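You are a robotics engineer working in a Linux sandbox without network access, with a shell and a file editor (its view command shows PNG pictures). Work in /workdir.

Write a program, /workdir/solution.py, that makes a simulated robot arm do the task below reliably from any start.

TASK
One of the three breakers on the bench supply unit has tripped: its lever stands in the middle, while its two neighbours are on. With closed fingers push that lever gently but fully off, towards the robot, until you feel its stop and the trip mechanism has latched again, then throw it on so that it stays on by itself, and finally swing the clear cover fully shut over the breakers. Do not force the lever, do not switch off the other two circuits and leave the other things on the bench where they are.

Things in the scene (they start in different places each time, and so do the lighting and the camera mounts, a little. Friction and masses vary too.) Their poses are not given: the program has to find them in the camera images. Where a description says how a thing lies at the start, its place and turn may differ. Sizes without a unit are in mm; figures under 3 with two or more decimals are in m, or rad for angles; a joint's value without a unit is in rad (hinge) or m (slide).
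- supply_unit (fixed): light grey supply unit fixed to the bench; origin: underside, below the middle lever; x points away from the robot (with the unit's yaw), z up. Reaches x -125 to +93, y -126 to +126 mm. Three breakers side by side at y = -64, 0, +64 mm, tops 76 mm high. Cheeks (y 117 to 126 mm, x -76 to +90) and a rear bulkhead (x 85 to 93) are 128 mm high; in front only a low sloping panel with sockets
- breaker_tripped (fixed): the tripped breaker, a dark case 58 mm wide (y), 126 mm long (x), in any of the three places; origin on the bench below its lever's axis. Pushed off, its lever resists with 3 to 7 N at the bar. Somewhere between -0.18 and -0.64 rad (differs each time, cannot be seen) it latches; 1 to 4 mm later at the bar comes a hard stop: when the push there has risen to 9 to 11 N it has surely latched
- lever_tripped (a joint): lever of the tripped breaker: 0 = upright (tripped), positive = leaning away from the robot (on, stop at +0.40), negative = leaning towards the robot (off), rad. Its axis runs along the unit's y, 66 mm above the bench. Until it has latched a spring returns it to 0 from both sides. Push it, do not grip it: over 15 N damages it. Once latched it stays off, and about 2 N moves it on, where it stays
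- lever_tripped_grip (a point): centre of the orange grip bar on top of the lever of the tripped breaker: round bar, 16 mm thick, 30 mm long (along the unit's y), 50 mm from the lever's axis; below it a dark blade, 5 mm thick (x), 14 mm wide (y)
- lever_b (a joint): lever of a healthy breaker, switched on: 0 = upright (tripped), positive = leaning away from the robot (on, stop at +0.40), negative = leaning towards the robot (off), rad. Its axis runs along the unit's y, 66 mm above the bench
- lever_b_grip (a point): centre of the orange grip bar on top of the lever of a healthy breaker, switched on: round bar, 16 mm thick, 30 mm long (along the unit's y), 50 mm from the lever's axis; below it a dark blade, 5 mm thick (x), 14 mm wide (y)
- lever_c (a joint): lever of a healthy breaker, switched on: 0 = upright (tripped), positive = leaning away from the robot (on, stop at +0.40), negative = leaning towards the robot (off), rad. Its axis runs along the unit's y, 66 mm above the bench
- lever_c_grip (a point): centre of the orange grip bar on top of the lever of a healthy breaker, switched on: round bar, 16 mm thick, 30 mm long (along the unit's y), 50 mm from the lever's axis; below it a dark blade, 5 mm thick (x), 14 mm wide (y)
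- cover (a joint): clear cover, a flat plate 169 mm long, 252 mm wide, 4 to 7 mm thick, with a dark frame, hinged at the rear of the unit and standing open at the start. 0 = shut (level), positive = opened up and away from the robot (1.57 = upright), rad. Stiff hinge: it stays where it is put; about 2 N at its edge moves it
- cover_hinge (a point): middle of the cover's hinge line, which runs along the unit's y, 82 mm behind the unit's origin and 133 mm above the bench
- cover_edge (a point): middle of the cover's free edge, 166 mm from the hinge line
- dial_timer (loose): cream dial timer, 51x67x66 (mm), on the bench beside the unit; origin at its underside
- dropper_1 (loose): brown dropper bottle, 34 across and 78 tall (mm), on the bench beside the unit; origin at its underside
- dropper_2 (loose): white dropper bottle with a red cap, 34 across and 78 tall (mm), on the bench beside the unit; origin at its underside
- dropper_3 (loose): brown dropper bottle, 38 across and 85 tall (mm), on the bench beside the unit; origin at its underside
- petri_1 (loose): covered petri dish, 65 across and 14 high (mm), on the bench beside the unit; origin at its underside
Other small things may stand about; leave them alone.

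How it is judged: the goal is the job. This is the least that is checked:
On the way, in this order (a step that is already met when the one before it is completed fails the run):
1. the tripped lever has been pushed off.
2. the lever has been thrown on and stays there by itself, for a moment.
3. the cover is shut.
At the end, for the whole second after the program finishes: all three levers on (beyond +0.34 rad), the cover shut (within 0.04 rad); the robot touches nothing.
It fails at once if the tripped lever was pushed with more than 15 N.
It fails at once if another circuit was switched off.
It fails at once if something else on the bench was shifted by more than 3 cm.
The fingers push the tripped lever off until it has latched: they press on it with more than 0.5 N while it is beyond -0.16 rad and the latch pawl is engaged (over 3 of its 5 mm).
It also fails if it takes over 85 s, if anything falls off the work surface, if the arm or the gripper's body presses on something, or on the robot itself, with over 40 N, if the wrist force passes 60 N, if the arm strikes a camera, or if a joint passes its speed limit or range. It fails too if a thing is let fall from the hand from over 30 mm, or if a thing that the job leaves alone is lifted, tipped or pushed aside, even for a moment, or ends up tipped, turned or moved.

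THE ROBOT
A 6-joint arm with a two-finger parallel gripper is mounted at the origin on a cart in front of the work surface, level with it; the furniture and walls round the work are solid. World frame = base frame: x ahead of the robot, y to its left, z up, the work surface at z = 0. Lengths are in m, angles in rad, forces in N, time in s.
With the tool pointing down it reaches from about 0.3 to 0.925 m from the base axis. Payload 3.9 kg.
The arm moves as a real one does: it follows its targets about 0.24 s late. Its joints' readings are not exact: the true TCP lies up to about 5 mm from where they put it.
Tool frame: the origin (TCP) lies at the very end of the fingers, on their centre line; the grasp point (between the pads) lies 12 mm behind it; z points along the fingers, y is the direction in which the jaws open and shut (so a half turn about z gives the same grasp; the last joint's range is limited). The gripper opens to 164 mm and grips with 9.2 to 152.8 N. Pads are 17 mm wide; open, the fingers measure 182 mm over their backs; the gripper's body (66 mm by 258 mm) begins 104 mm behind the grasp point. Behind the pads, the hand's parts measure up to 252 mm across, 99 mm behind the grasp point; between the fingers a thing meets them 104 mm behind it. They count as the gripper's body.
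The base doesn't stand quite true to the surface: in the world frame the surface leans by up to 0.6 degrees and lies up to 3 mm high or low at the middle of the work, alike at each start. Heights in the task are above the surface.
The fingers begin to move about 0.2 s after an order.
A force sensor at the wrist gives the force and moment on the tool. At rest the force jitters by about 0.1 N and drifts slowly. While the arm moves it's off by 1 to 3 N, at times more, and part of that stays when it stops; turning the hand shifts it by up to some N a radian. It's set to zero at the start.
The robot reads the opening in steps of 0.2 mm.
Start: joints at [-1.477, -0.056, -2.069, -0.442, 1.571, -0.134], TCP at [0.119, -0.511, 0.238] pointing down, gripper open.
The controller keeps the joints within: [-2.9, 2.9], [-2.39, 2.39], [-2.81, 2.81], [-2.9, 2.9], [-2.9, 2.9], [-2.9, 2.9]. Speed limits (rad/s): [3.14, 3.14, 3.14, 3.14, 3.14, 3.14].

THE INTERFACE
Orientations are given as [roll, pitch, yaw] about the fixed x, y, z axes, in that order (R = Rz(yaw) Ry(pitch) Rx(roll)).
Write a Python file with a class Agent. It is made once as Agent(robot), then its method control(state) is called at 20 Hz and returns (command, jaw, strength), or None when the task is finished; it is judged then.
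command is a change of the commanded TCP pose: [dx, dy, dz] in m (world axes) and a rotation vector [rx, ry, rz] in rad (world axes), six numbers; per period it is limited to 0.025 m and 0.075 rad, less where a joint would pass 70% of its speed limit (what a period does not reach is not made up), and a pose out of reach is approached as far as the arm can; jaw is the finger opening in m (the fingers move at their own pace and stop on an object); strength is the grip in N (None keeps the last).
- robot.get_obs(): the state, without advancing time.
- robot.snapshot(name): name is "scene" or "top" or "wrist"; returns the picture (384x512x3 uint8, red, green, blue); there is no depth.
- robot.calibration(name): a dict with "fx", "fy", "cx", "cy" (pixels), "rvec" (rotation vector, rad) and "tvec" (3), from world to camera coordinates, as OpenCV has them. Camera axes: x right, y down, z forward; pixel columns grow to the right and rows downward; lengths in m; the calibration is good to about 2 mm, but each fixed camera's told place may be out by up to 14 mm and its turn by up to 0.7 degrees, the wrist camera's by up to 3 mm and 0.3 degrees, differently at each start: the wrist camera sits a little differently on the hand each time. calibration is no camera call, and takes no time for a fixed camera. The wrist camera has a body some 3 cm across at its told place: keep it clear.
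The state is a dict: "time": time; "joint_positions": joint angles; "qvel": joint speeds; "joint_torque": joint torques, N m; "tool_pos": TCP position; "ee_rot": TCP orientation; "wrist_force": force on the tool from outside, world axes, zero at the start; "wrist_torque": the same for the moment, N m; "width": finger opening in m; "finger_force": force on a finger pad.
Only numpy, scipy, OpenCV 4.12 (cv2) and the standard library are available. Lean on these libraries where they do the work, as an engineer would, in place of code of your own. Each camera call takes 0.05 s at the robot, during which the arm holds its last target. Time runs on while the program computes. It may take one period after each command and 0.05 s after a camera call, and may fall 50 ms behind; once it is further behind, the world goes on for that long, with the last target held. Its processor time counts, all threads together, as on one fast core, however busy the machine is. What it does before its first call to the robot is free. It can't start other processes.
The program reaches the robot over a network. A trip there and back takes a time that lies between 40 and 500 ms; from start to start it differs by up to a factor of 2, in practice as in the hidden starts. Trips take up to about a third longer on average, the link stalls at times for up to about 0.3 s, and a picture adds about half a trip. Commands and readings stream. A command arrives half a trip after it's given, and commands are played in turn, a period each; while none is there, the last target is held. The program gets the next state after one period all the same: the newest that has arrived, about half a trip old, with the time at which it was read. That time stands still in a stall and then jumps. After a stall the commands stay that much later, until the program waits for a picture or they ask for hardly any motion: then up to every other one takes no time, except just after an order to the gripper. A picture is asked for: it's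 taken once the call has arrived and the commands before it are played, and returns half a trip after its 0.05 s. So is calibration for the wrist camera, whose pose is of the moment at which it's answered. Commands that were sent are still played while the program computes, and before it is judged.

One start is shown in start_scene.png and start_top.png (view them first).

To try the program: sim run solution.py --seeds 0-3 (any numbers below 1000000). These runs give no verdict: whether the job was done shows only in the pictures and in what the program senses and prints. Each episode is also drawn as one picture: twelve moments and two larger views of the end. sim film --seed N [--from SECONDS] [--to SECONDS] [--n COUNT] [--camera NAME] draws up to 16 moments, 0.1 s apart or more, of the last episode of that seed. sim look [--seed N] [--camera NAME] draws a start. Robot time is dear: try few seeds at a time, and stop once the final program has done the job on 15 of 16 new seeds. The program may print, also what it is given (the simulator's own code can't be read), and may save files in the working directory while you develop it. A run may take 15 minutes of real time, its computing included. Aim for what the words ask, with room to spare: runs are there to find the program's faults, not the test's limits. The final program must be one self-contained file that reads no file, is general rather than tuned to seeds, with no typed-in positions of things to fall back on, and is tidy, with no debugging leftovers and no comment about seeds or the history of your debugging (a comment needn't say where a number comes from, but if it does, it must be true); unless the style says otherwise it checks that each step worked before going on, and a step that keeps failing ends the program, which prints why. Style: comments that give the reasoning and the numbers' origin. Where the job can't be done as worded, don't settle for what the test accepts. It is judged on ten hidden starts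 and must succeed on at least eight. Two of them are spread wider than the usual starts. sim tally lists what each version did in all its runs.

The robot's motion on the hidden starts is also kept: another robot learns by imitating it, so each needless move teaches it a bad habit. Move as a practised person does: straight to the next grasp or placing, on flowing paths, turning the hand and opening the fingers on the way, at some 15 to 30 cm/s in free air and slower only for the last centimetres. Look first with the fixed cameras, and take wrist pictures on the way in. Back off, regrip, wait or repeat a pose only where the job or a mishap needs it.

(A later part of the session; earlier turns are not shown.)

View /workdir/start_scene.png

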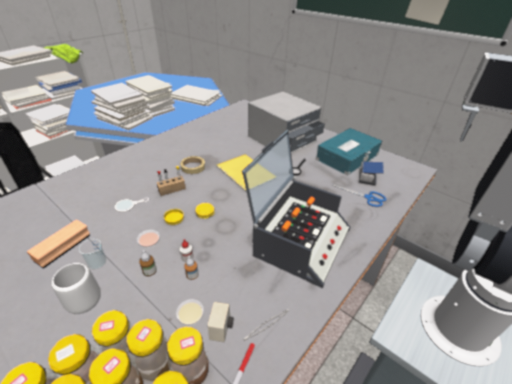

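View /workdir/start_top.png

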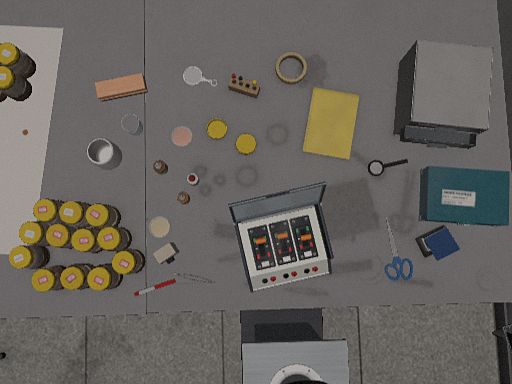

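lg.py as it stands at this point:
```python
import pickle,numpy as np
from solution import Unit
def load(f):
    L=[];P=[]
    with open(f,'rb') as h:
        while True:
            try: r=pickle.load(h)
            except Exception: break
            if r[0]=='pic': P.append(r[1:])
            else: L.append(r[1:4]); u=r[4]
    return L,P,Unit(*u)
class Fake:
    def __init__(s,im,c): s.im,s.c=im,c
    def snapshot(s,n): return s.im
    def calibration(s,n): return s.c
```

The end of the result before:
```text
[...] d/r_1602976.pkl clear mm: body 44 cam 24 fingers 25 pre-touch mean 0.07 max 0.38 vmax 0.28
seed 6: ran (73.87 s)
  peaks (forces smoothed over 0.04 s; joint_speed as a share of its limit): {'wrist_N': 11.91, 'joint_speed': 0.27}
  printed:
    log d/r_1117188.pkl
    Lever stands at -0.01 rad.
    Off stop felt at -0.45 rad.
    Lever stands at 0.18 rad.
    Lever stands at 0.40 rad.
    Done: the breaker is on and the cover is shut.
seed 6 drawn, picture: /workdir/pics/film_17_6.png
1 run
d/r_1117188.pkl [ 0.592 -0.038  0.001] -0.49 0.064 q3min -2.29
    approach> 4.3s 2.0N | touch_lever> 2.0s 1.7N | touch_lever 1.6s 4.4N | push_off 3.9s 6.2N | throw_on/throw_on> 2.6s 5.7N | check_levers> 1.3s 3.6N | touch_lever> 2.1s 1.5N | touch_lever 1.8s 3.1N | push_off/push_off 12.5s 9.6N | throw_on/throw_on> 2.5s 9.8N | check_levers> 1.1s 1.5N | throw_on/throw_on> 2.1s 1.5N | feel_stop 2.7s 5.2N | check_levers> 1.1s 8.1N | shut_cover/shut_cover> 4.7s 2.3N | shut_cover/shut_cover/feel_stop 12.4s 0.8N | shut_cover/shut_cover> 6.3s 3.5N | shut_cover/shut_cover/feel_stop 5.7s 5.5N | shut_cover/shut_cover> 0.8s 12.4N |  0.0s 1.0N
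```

```bash
cd /workdir; for s in $(seq 20 43); do sim look --seed $s --camera top; done | grep -o '/workdir.*' > looks.txt; cat > t4.py <<'E'
import glob
from lg import *
from solution import *
c=pickle.load(open('d/s0.pkl','rb'))['top'][1]
for f in open('looks.txt').read().split():
    v=View(Fake(cv2.imread(f)[:,:,::-1].copy(),c),'top');u=find_unit(v);b={k:v.blobs(k) for k in COLOURS}
    print(None if u is None else (u.origin[:2].round(2).tolist(),round(float(u.yaw),2),u.place,round(float(cover_angle([(v,u)])),2)),sorted([len(match_landmarks(v,g,b,.008)[0]) for g in unit_guesses(v,b['orange'])])[-2:])
for gain in ([.55]*3,[.7]*3,[1.3]*3,[1.5]*3,[1.15,1,.85],[.85,1,1.15]):
    bad={'top':0,'scene':0,'wrist':0};err=0;la=0
    for f in glob.glob('d/r_*.pkl'):
        L,P,U=load(f)
        for n,im,c in P[:3]:
            u0=find_unit(View(Fake(im,c),n));v=View(Fake(np.clip(im*np.array(gain),0,255).astype(np.uint8),c),n);u=find_unit(v)
            if u is None or u.place!=u0.place: bad[n]+=1
            elif n=='wrist': err=max(err,np.abs(u.origin-u0.origin).max())
    print(gain,bad,round(err*1e3,1))
E
python3 t4.py; cat solution.py
```

```text
([0.49, -0.08], -0.41, 0.064, 1.72) [3, 12]
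([0.51, 0.13], -0.3, -0.064, 1.77) [4, 12]
([0.45, 0.02], 0.32, 0.064, 1.84) [3, 12]
([0.61, 0.14], -0.24, -0.064, 1.78) [3, 12]
([0.48, 0.09], 0.46, 0.0, 1.86) [5, 12]
([0.54, -0.13], -0.59, 0.064, 1.31) [3, 12]
([0.6, 0.03], 0.0, -0.064, 1.77) [4, 12]
([0.49, -0.07], -0.67, 0.0, 1.36) [4, 12]
([0.57, 0.24], 0.31, -0.064, 1.75) [4, 12]
([0.54, 0.1], -0.24, -0.064, 1.74) [4, 12]
([0.49, -0.07], 0.22, 0.0, 1.73) [4, 12]
([0.53, -0.1], -0.05, -0.064, 1.74) [4, 12]
([0.55, -0.01], -0.19, 0.064, 1.84) [3, 12]
([0.56, 0.07], -0.37, -0.064, 1.83) [4, 12]
([0.54, 0.19], 0.17, 0.064, 1.86) [4, 12]
([0.61, -0.05], -0.01, 0.0, 1.7) [4, 12]
([0.52, -0.09], -0.24, -0.064, 1.83) [4, 12]
([0.5, 0.13], 0.62, 0.064, 1.7) [4, 12]
([0.42, -0.09], -0.34, 0.0, 1.96) [3, 12]
([0.46, -0.07], 0.09, 0.064, 1.74) [4, 12]
([0.5, -0.01], -0.66, 0.064, 1.75) [4, 12]
([0.56, 0.17], 0.04, -0.064, 1.79) [4, 12]
([0.48, 0.07], -0.12, 0.0, 1.86) [4, 12]
([0.52, -0.08], 0.25, 0.0, 1.76) [5, 12]
[0.55, 0.55, 0.55] {'top': 0, 'scene': 0, 'wrist': 0} 1.2
[0.7, 0.7, 0.7] {'top': 0, 'scene': 0, 'wrist': 0} 0.9
[1.3, 1.3, 1.3] {'top': 0, 'scene': 0, 'wrist': 0} 0.5
[1.5, 1.5, 1.5] {'top': 0, 'scene': 0, 'wrist': 0} 1.6
[1.15, 1, 0.85] {'top': 0, 'scene': 0, 'wrist': 0} 0.4
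[0.85, 1, 1.15] {'top': 0, 'scene': 0, 'wrist': 0} 1.1
"""Reset the tripped breaker of the bench supply unit and shut the cover.

Plan: find the unit with the fixed cameras, refine it with a wrist picture on
the way in, push the lever off by feel, hop over it, throw it on, and sweep the
cover shut.  The fingers stay closed and the hand keeps one orientation.

Unless noted, points are in the unit's frame (x away from the robot, y along
the lever axes, z up), in m.
"""
import itertools
from collections import deque
from dataclasses import dataclass

import cv2
import numpy as np
from scipy.interpolate import BSpline
from scipy.ndimage import gaussian_filter1d, map_coordinates
from scipy.optimize import least_squares
from scipy.spatial.distance import cdist
from scipy.spatial.transform import Rotation

PERIOD = 0.05

# --- The unit, from the task description -------------------------------------
PLACES = (-0.064, 0.0, 0.064)
AXIS_HEIGHT = 0.066
LEVER_LENGTH = 0.050
BAR_RADIUS = 0.008
LEVER_ON = 0.40
HINGE = np.array([0.082, 0.0, 0.133])
COVER_LENGTH = 0.166
COVER_HALF_WIDTH = 0.126

# --- Markings of one breaker place, measured in wrist pictures ---------------
# The bars alone fit two poses 17 degrees apart (left or right lever tripped),
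# so the markings are needed to tell them apart.
RED_MARKS = [(-0.025, 0.016, 0.077), (-0.025, -0.016, 0.077)]
RED_SOCKET = [(-0.100, -0.012, 0.046)]
REAR_SCREWS = [(0.0525, 0.019, 0.071), (0.0525, -0.019, 0.071)]

# Per colour: OpenCV HSV ranges, and the least and most area of a blob in mm^2.
# The bars' hue is about 11 in the fixed cameras and up to 20 in the brighter
# wrist camera; a bar shows 16 x 30 = 480 mm^2.
COLOURS = {
    "orange": ([((7, 140, 90), (24, 255, 255))], 200, 1000),
    "red": ([((0, 120, 70), (5, 255, 255)), ((170, 120, 70), (180, 255, 255))], 30, 400),
    "pale": ([((0, 0, 140), (180, 70, 255))], 30, 160),
}

# --- The hand -----------------------------------------------------------------
GRIP = 40.0                 # N; well above any push, so the fingers stay shut
FINGER_HALF = 0.0083        # half the fingers' width along x, measured by touch
STAND_OFF = BAR_RADIUS + FINGER_HALF
# The wrist camera's mount (3 mm, 0.3 degrees) leaves up to 5 mm of error across
# the view and 3 mm along it.  The gap beside the bar and the fingertips' reach
# below its centre cover that; the reach behind the bar also allows for the 6 mm
# that the bar rolls towards the tips on its way off.
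BAR_GAP = 0.007
REACH_BEHIND = 0.012
REACH_IN_FRONT = 0.007
OVER_BARS = 0.142           # an upright bar's top is at 0.124

# --- Motion -------------------------------------------------------------------
FREE_SPEED = 0.28           # m/s
NEAR_SPEED = 0.15           # between the cheeks, and with the cover
THROW_SPEED = 0.05
RELEASE_SPEED = 0.025
TOUCH_SPEED = 0.006         # onto the lever, and as far as it surely yields
ACCELERATION = 0.6          # m/s^2, along and across the path
ATTEMPTS = 3

# --- Touch --------------------------------------------------------------------
# A command shows in the force about 0.5 s later (the arm's lag plus a network
# trip, as measured).
DELAY_PERIODS = 10
# Force per commanded travel against each hard stop, as measured, in N/m.
# The further off the lever is, the more the push points the way the wrist gives.
OFF_STIFFNESS = ((-0.7, -0.5, -0.2), (6e3, 8e3, 13e3))      # by lever angle
ON_STIFFNESS = 25e3
COVER_STIFFNESS = 35e3
TOUCH_FORCE = 2.0           # under the lever's least 3 N; the noise is about 0.3 N
STOP_FORCE = 5.0            # well over the 2 N that move the latched lever or the cover
LATCH_FORCE = 9.5           # the lever has surely latched at a push of 9 to 11 N ...
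LATCH_FORCE_ALONG = 8.2     # ... of which more must turn it than the 7 N it resists with
LEVER_CEILING = 11.5        # 3.5 N short of damaging it
COVER_CEILING = 20.0        # a third of the wrist's limit
BLOCKED_FORCE = 10.0        # well over a 2 N push plus the sensor's error in motion
# The latch comes at -0.18 to -0.64 rad, the stop 0.02 to 0.08 rad later.
SURELY_FREE = -0.17
BEYOND_ANY_STOP = -0.80
# The throw ends 2 mm short of the stiff on stop.  From about 0.3 rad the
# lever's own spring was seen to take it the rest of the way.
THROW_ANGLE = 0.36
SURELY_ON = 0.36            # 0.34 counts as on; the camera reads to about 0.01
SWEEP_END = 0.025           # rad; 3.5 mm above the cover's stop at the fingers


class Failure(Exception):
    """A step cannot be done; the message says why."""


# =============================================================================
# Geometry
# =============================================================================
@dataclass
class Unit:
    """Pose of the supply unit, and the y of its tripped breaker."""
    origin: np.ndarray
    yaw: float
    place: float

    @property
    def turn(self):
        return cv2.Rodrigues(np.array([0.0, 0.0, self.yaw]))[0]

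    def to_world(self, points):
        return np.asarray(points) @ self.turn.T + self.origin

    def from_world(self, points):
        return (np.asarray(points) - self.origin) @ self.turn


def bar_centre(place, angle):
    return np.array([LEVER_LENGTH * np.sin(angle), place,
                     AXIS_HEIGHT + LEVER_LENGTH * np.cos(angle)])


def tip_in_front(place, angle):
    """Where the TCP is when the fingers touch the bar from the robot's side."""
    return bar_centre(place, angle) - [STAND_OFF, 0.0, REACH_IN_FRONT]


def off_direction(angle):
    """The way the rear of the bar moves as the lever goes off.  Fingers that go
    this way roll on it; sliding (friction is about 1) would add 40 % of force."""
    way = np.array([-LEVER_LENGTH * np.cos(angle), 0.0,
                    LEVER_LENGTH * np.sin(angle) + BAR_RADIUS])
    return way / np.linalg.norm(way)


def cover_axes(angle):
    """Unit vectors from the hinge to the free edge, and out of the cover's top."""
    c, s = np.cos(angle), np.sin(angle)
    return np.array([-c, 0.0, s]), np.array([s, 0.0, c])


def tip_on_cover(angle):
    """Where the TCP is when the fingers touch the back of the cover.

    Leaning back, the cover's edge rests on the fingers' side, 26 mm above their
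    tips; past upright the tips' corner presses on the plate as far in from the
    edge.  The plate's top is 5 mm off the hinge line, as measured by touch."""
    overlap, top = 0.026, 0.005
    along, out = cover_axes(angle)
    inwards = [0.0, 0.0, 1.0] if angle > np.pi / 2 else along
    return (HINGE + COVER_LENGTH * along - overlap * np.array(inwards) + top * out
            + [FINGER_HALF, 0.0, 0.0])


def curve(*corners):
    """A smooth path from the first point to the last that rounds the others."""
    degree = min(3, len(corners) - 1)
    knots = np.r_[[0] * degree, np.linspace(0, 1, len(corners) - degree + 1), [1] * degree]
    return BSpline(knots, np.array(corners, float), degree)(np.linspace(0, 1, 80))


def timed(legs):
    """One point per period along the legs (points, top speed), from rest to rest."""
    points = np.vstack([leg for leg, _ in legs])
    speed = np.concatenate([np.full(len(leg), top) for leg, top in legs])
    distinct = np.r_[True, np.linalg.norm(np.diff(points, axis=0), axis=1) > 1e-7]
    points, speed = points[distinct], speed[distinct]
    along = np.r_[0.0, np.linalg.norm(np.diff(points, axis=0), axis=1).cumsum()]
    bend = np.linalg.norm(np.gradient(np.gradient(points, along, axis=0), along, axis=0), axis=1)
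    speed = np.minimum(speed, np.sqrt(ACCELERATION / (bend + 1e-9)))
    speed[[0, -1]] = 0.0
    # Nowhere faster than lets it brake for, or recover from, each slow place.
    speed = np.sqrt((speed ** 2 + 2 * ACCELERATION * abs(along - along[:, None])).min(axis=1))
    times = np.r_[0.0, (2 * np.diff(along) / (speed[1:] + speed[:-1])).cumsum()]
    ticks = np.linspace(0.0, times[-1], int(times[-1] / PERIOD) + 2)[1:]
    return np.transpose([np.interp(ticks, times, axis) for axis in points.T])


def landmarks(place, close_up):
    """Landmarks by colour.  Only the wrist camera resolves the screws; only the
    fixed cameras see the sockets, which the hand hides from the wrist camera."""
    def at_each_place(points):
        return np.array([np.add(p, (0, y, 0)) for y in PLACES for p in points])

    bars = np.array([bar_centre(y, 0.0 if y == place else LEVER_ON) for y in PLACES])
    if close_up:
        return {"orange": bars, "red": at_each_place(RED_MARKS),
                "pale": at_each_place(REAR_SCREWS)}
    return {"orange": bars, "red": at_each_place(RED_MARKS + RED_SOCKET)}


# =============================================================================
# Vision
# =============================================================================
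class View:
    """One picture with its calibration."""

    def __init__(self, robot, name):
        self.name = name
        self.close_up = name == "wrist"
        self.image = robot.snapshot(name)
        cal = robot.calibration(name)
        self.rotation = cv2.Rodrigues(np.asarray(cal["rvec"], float))[0]
        self.position = -self.rotation.T @ np.ravel(cal["tvec"])
        self.focal = np.array([cal["fx"], cal["fy"]])
        self.centre = np.array([cal["cx"], cal["cy"]])

    def project(self, points):
        local = (points - self.position) @ self.rotation.T
        return local[..., :2] / local[..., 2:] * self.focal + self.centre

    def at_height(self, pixels, z):
        """World points at height z seen at the pixels, and their depths."""
        rays = np.c_[(pixels - self.centre) / self.focal, np.ones(len(pixels))] @ self.rotation
        depth = (z - self.position[2]) / rays[:, 2]
        return self.position + rays * depth[:, None], depth

    def blobs(self, colour):
        """Pixel centres of the blobs of a colour that have a landmark's size."""
        ranges, least, most = COLOURS[colour]
        hsv = cv2.cvtColor(self.image, cv2.COLOR_RGB2HSV)
        mask = np.bitwise_or.reduce([cv2.inRange(hsv, low, high) for low, high in ranges])
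        _, _, stats, centres = cv2.connectedComponentsWithStats(mask)
        _, depth = self.at_height(centres[1:], AXIS_HEIGHT + LEVER_LENGTH / 2)
        area = stats[1:, cv2.CC_STAT_AREA] * (1000 * depth) ** 2 / self.focal.prod()
        return centres[1:][(depth > 0) & (area > least) & (area < most)]


def unit_guesses(view, bar_pixels):
    """Poses that put the two outer bars on a pair of orange blobs."""
    points, _ = view.at_height(bar_pixels, bar_centre(0.0, LEVER_ON)[2])
    for right, left in itertools.permutations(points, 2):
        span = left - right
        # The outer bars are 128 mm apart, and the unit faces the robot.
        if span[1] < 0 or abs(np.linalg.norm(span) - 0.128) > 0.018:
            continue
        for place in PLACES:
            bars = landmarks(place, False)["orange"]
            model = bars[2] - bars[0]
            yaw = np.arctan2(span[1], span[0]) - np.arctan2(model[1], model[0])
            unit = Unit(np.zeros(3), yaw, place)
            unit.origin[:2] = ((left + right) / 2 - unit.to_world((bars[0] + bars[2]) / 2))[:2]
            yield unit


def match_landmarks(view, unit, blobs, tolerance):
    """The landmarks that have a blob within the tolerance (m), and those blobs."""
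    limit = tolerance * view.focal[0] / np.linalg.norm(view.position - unit.origin)
    points, pixels = [], []
    for colour, model in landmarks(unit.place, view.close_up).items():
        if len(blobs[colour]):
            gaps = cdist(view.project(unit.to_world(model)), blobs[colour])
            near = gaps.min(axis=1) < limit
            points.extend(model[near])
            pixels.extend(blobs[colour][gaps.argmin(axis=1)[near]])
    return np.array(points), np.array(pixels)


def fit_unit(view, guess, points, pixels):
    """Least-squares pose.  Only a close view shows the height (by scale) better
    than the 3 mm to which the bench's is known."""
    def build(v):
        return Unit(np.array([v[0], v[1], v[3] if view.close_up else 0.0]), v[2], guess.place)

    start = [*guess.origin[:2], guess.yaw, guess.origin[2]][:4 if view.close_up else 3]
    fit = least_squares(lambda v: (view.project(build(v).to_world(points)) - pixels).ravel(),
                        start, loss="soft_l1", f_scale=0.5)
    return build(fit.x)


def find_unit(view):
    """The unit with one lever tripped, as this view shows it, or None."""
    blobs = {colour: view.blobs(colour) for colour in landmarks(0.0, view.close_up)}
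    unit = max(unit_guesses(view, blobs["orange"]), default=None,
               key=lambda guess: len(match_landmarks(view, guess, blobs, 0.008)[0]))
    if unit is None:
        return None
    for tolerance in (0.008, 0.004):
        points, pixels = match_landmarks(view, unit, blobs, tolerance)
        # A guess matches two blobs by construction; seven are no accident.
        if len(points) < 7:
            return None
        unit = fit_unit(view, unit, points, pixels)
    return unit


def lever_angle(view, unit, place):
    """A lever's angle, from the orange blob on its arc, or None if it is hidden."""
    angles = np.arange(-0.85, 0.55, 0.005)
    arc = view.project(unit.to_world([bar_centre(place, a) for a in angles]))
    gaps = cdist(arc, view.blobs("orange"))
    # 8 pixels are about 8 mm in the wrist camera; the next arc is 64 mm away.
    if gaps.size == 0 or gaps.min() > 8:
        return None
    return angles[gaps.min(axis=1).argmin()]


def cover_angle(sightings):
    """The angle at which the cover's frame lies best on thin dark lines.

    Each view comes with the unit as fitted in that same view, so the camera's
    mounting error cancels."""
    angles = np.arange(1.1, 2.4, 0.01)
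    # The frame's centre line runs about 3 mm inside the cover's outline.
    side = COVER_HALF_WIDTH - 0.003
    frame = [(r, y) for r in np.linspace(0.04, COVER_LENGTH, 20) for y in (-side, side)]
    frame += [(COVER_LENGTH - 0.003, y) for y in np.linspace(-side, side, 40)]
    points = np.array([HINGE + np.array(frame) @ [cover_axes(a)[0], (0, 1, 0)] for a in angles])
    score = np.zeros(len(angles))
    for view, unit in sightings:
        grey = cv2.cvtColor(view.image, cv2.COLOR_RGB2GRAY)
        lines = cv2.morphologyEx(grey, cv2.MORPH_BLACKHAT, np.ones((7, 7), np.uint8))
        pixels = view.project(unit.to_world(points))
        # The root favours a line that is there all along over a few very dark spots.
        score += map_coordinates(np.sqrt(lines.astype(np.float32)),
                                 [pixels[..., 1], pixels[..., 0]], order=1).mean(axis=1)
    # Smoothing merges the two peaks of the frame's inner and outer face.
    return angles[gaussian_filter1d(score, 2).argmax()]


# =============================================================================
# Control
# =============================================================================
class Creep:
    """Paces a push towards a hard stop whose place is not known.

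    What was commanded in the last half second has not been felt yet.  A step is
    given only if the force would stay under the ceiling even with all of that
    travel going into the stop."""

    def __init__(self, ceiling):
        self.ceiling = ceiling
        self.unfelt = deque(maxlen=DELAY_PERIODS)

    def step(self, force, stiffness, fresh):
        if not fresh:
            return 0.0          # the link has stalled: do not push blind
        room = (self.ceiling - np.linalg.norm(force)) / stiffness
        # The first bound spreads the room evenly, so the motion is steady.
        step = max(0.0, min(room / (DELAY_PERIODS + 1), room - sum(self.unfelt)))
        self.unfelt.append(step)
        return step


class Agent:
    """The steps are generators that yield one command per period."""

    def __init__(self, robot):
        self.robot = robot
        self.state = None
        self.fresh = True                   # whether this state is a new reading
        self.forces = deque(maxlen=6)       # the latest wrist forces
        self.tare = np.zeros(3)
        self.target = None                  # the commanded TCP, in the world
        self.unit = None
        self.steps = self.job()

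    def control(self, state):
        self.fresh = self.state is None or state["time"] > self.state["time"]
        self.state = state
        if self.fresh:
            self.forces.append(np.array(state["wrist_force"]))
        try:
            return next(self.steps), 0.0, GRIP
        except Failure as failure:
            print(f"Stopped: {failure}.")
        except StopIteration:
            print("Done: the breaker is on and the cover is shut.")
        return None

    # --- The job ---------------------------------------------------------------
    def job(self):
        self.target = np.array(self.state["tool_pos"])
        sightings = self.survey()
        opening = cover_angle(sightings)
        yield from self.approach()
        yield from self.reset_breaker()
        yield from self.shut_cover(opening, sightings)

    def survey(self):
        """Finds the unit with the fixed cameras; returns (view, unit) pairs."""
        for _ in range(ATTEMPTS):
            views = [View(self.robot, name) for name in ("top", "scene")]
            sightings = [(view, unit) for view in views if (unit := find_unit(view))]
            if sightings:
                # The cameras' mounts err independently, so their mean is better.
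                first = sightings[0][1]
                origin = np.mean([unit.origin for _, unit in sightings], axis=0)
                self.unit = Unit(origin, first.yaw, first.place)
                return sightings
        raise Failure("the fixed cameras show no unit with a tripped breaker")

    def approach(self):
        """Goes above the tripped lever and finds the unit again from there."""
        # The hand hides what is on the robot's side of the tips, so they halt
        # short of the bar by more than the fixed cameras can be out (30 mm).
        lookout = np.array([-0.035, self.unit.place, 0.18])
        # Come in high and from the front, clear of the cheeks and the open cover.
        bow = lookout + 0.15 * (self.aim - lookout) + [-0.02, 0.0, 0.05]
        attitude = Rotation.from_euler("xyz", [np.pi, 0.0, self.unit.yaw])
        turn = attitude * Rotation.from_euler("xyz", self.state["ee_rot"]).inv()
        yield from self.follow((curve(self.aim, bow, lookout), FREE_SPEED), turn=turn.as_rotvec())
        yield from self.settle(0.003)
        for _ in range(ATTEMPTS):
            if unit := find_unit(View(self.robot, "wrist")):
                # The camera's height and the bench's are each good to 3 mm: average them.
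                unit.origin[2] /= 2
                self.unit = unit
                self.zero_force()
                return
        raise Failure("the wrist camera does not find the breakers")

    def reset_breaker(self):
        angle = 0.0
        for _ in range(ATTEMPTS):
            if abs(angle) < 0.08:           # sprung to the middle: not latched
                yield from self.touch_lever()
                stop = yield from self.push_off()
                yield from self.throw_on(stop, from_behind=True)
            else:                           # latched but short: take it to its stop
                yield from self.throw_on(angle, from_behind=False)
                way = np.array([np.cos(LEVER_ON), 0.0, -np.sin(LEVER_ON)])
                yield from self.feel_stop(way, 0.006, ON_STIFFNESS, LEVER_CEILING)
            angle = yield from self.check_levers()
            if angle > SURELY_ON:
                return
        raise Failure(f"the lever does not stay on; it stands at {angle:.2f} rad")

    def touch_lever(self):
        """Goes down behind the bar and feels for it, which corrects the unit's x."""
        way = off_direction(0.0)
        touch = bar_centre(self.unit.place, 0.0) + [STAND_OFF, 0.0, -REACH_BEHIND]
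        start = touch - BAR_GAP * way
        yield from self.follow((curve(self.aim, start + [0, 0, 0.06], start + [0, 0, 0.03], start),
                                NEAR_SPEED))
        yield from self.settle(0.002)
        self.zero_force()
        free_at, felt_at = self.tip[0], []
        while len(felt_at) < 3:             # three readings running are not noise
            if self.aim[0] < touch[0] - 0.012:
                yield from self.give_up("the lever was not felt where it was seen", -way)
            yield self.command(self.aim + way * TOUCH_SPEED * PERIOD * self.fresh)
            if self.push() @ way < TOUCH_FORCE:
                free_at, felt_at = self.tip[0], []
            elif self.fresh:
                felt_at.append(self.tip[0])
        # The threshold was crossed between two readings, about 0.4 mm after the touch.
        touched_at = (free_at + felt_at[0]) / 2 + 0.0004
        self.unit.origin = self.unit.to_world([touched_at - STAND_OFF, 0.0, 0.0])

    def push_off(self):
        """Pushes the lever until its stop is felt; returns the angle there."""
        creep = Creep(LEVER_CEILING)
        deadline = self.state["time"] + 40.0        # 7 N all the way would take 30 s
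        while True:
            angle = np.arcsin((self.aim[0] - STAND_OFF) / LEVER_LENGTH)
            way, force = off_direction(angle), self.push(2)
            firm = np.linalg.norm(force) > LATCH_FORCE
            if angle < SURELY_FREE and firm and force @ way > LATCH_FORCE_ALONG:
                print(f"Off stop felt at {angle:.2f} rad.")
                return angle
            if angle < BEYOND_ANY_STOP or self.state["time"] > deadline:
                yield from self.give_up("the lever's off stop was not felt", -way)
            if angle > SURELY_FREE and not firm:
                step = TOUCH_SPEED * PERIOD * self.fresh
            else:
                step = creep.step(force, np.interp(angle, *OFF_STIFFNESS), self.fresh)
            # Give way to force across the push.  0.04 mm/s per N is a third of
            # what would oscillate with 25 N/mm and half a second's delay.
            across = force - (force @ way) * way
            yield self.command(self.aim + step * way - 4e-5 * PERIOD * self.fresh * across)

    def throw_on(self, angle, from_behind):
        """Goes over the bar, down in front of it, and pushes it on."""
        arc = [tip_in_front(self.unit.place, a) for a in np.linspace(angle, THROW_ANGLE, 40)]
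        x, y, z = arc[0] - [BAR_GAP + 0.002, 0.0, 0.0]      # the curve cuts the corner
        legs, lead_in = [], [self.aim]
        if from_behind:
            # The push has wound the arm up by 2 mm.  Back straight off by well
            # more before rising, or the fingers drag the bar upwards, hard.
            free, back = (self.aim - gap * off_direction(angle) for gap in (0.006, 0.012))
            legs.append((curve(self.aim, free), RELEASE_SPEED))
            lead_in = [free, back, (back[0], y, OVER_BARS)]
        descent = curve(*lead_in, (x, y, OVER_BARS), (x, y, z + 0.015), (x, y, z), arc[0])
        yield from self.follow(*legs, (descent, NEAR_SPEED), (arc, THROW_SPEED))
        yield from self.settle(0.0012)

    def check_levers(self):
        """Lets go, rising towards the cover, and reads the thrown lever's angle."""
        lookout = (-0.02, self.unit.place, 0.17)
        yield from self.follow((curve(self.aim, self.aim - [0.012, 0, 0], lookout), NEAR_SPEED))
        yield from self.settle(0.003)
        for _ in range(ATTEMPTS):
            view = View(self.robot, "wrist")
            angles = {place: lever_angle(view, self.unit, place) for place in PLACES}
            if None not in angles.values():
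                break
        else:
            raise Failure("the wrist camera does not show all three levers")
        angle = angles.pop(self.unit.place)
        if min(angles.values()) < LEVER_ON / 2:
            raise Failure("another circuit is not on")
        # The neighbours stand at their stops, which takes out the camera's error.
        angle += LEVER_ON - np.mean(list(angles.values()))
        print(f"Lever stands at {angle:.2f} rad.")
        return angle

    def shut_cover(self, opening, sightings):
        """Reaches over the cover's edge and sweeps it down onto its stop."""
        down = np.array([0.0, 0.0, -1.0])
        for _ in range(ATTEMPTS):
            # The sweep starts 0.08 rad behind the cover, twice the cameras'
            # disagreement, and ends above the stop, whose height is uncertain.
            arc = [tip_on_cover(a) for a in np.linspace(opening + 0.08, SWEEP_END, 60)]
            behind = arc[0] + [0.015, 0.0, 0.0]
            # Rounded, this passes some 25 mm over the tab on the cover's edge.
            top = HINGE[2] + COVER_LENGTH + 0.05
            over = curve(self.aim, (self.aim[0], self.aim[1], top - 0.07), (0.03, 0.0, top),
                         (behind[0], 0.0, top), behind + [0, 0, 0.03], behind, arc[0])
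            self.zero_force()
            yield from self.follow((over, FREE_SPEED), (arc[:5], NEAR_SPEED / 2),
                                   (arc[5:], NEAR_SPEED))
            yield from self.settle(0.0012)
            shut = yield from self.feel_stop(down, 0.012, COVER_STIFFNESS, COVER_CEILING)
            yield from self.follow((curve(self.aim, self.aim - 0.05 * down), NEAR_SPEED))
            yield from self.settle(0.01)
            if shut:
                return
            # Nothing lay under the fingers, so they missed the cover: look again.
            opening = cover_angle([(View(self.robot, view.name), unit) for view, unit in sightings])
        raise Failure("the cover was not felt to shut")

    # --- Moving and feeling ----------------------------------------------------
    @property
    def aim(self):
        """The commanded TCP."""
        return self.unit.from_world(self.target)

    @property
    def tip(self):
        """The measured TCP."""
        return self.unit.from_world(self.state["tool_pos"])

    def zero_force(self):
        self.tare = np.mean(self.forces, axis=0)

    def push(self, readings=1):
        """The force that the fingers exert, as a mean of the latest readings."""
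        return (self.tare - np.mean(list(self.forces)[-readings:], axis=0)) @ self.unit.turn

    def command(self, point, turn=(0.0, 0.0, 0.0)):
        step = self.unit.to_world(point) - self.target
        self.target = self.target + step
        return np.r_[step, turn]

    def follow(self, *legs, turn=(0.0, 0.0, 0.0)):
        """Runs through the legs; if blocked, goes back the way it came and gives up."""
        start, points = self.aim, timed(legs)
        # The turn eases in and out, and is over before the hand nears the unit.
        progress = np.minimum(np.linspace(0.0, 1.25, len(points) + 1), 1.0)
        for i, share in enumerate(np.diff(np.sin(progress * np.pi / 2) ** 2)):
            yield self.command(points[i], share * np.asarray(turn))
            # A move may start on a stop, so force counts only once that is left.
            under_way = np.linalg.norm(self.tip - start) > 0.01
            if under_way and np.linalg.norm(self.push(2)) > BLOCKED_FORCE:
                met = cdist([self.tip], points[:i + 1]).argmin()
                for point in points[max(met - 3, 0):i][::-1]:
                    yield self.command(point)
                raise Failure("the hand met something in its way")

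    def settle(self, tolerance):
        """Lets the lagging arm arrive, which takes well under two seconds."""
        for _ in range(int(2.0 / PERIOD)):
            if np.linalg.norm(self.tip - self.aim) < tolerance:
                return
            yield self.command(self.aim)
        if np.linalg.norm(self.tip - self.aim) > tolerance + 0.003:
            raise Failure("the arm does not reach its target")

    def feel_stop(self, way, distance, stiffness, ceiling):
        """Creeps at most the distance; returns whether a hard stop was felt."""
        start, creep = self.aim, Creep(ceiling)
        while np.linalg.norm(force := self.push(2)) < STOP_FORCE:
            if (self.aim - start) @ way > distance:
                return False
            yield self.command(self.aim + way * creep.step(force, stiffness, self.fresh))
        return True

    def give_up(self, reason, away):
        """Takes the load off whatever is touched, then ends the program."""
        yield from self.follow((curve(self.aim, self.aim + 0.01 * away), RELEASE_SPEED))
        raise Failure(reason)
```

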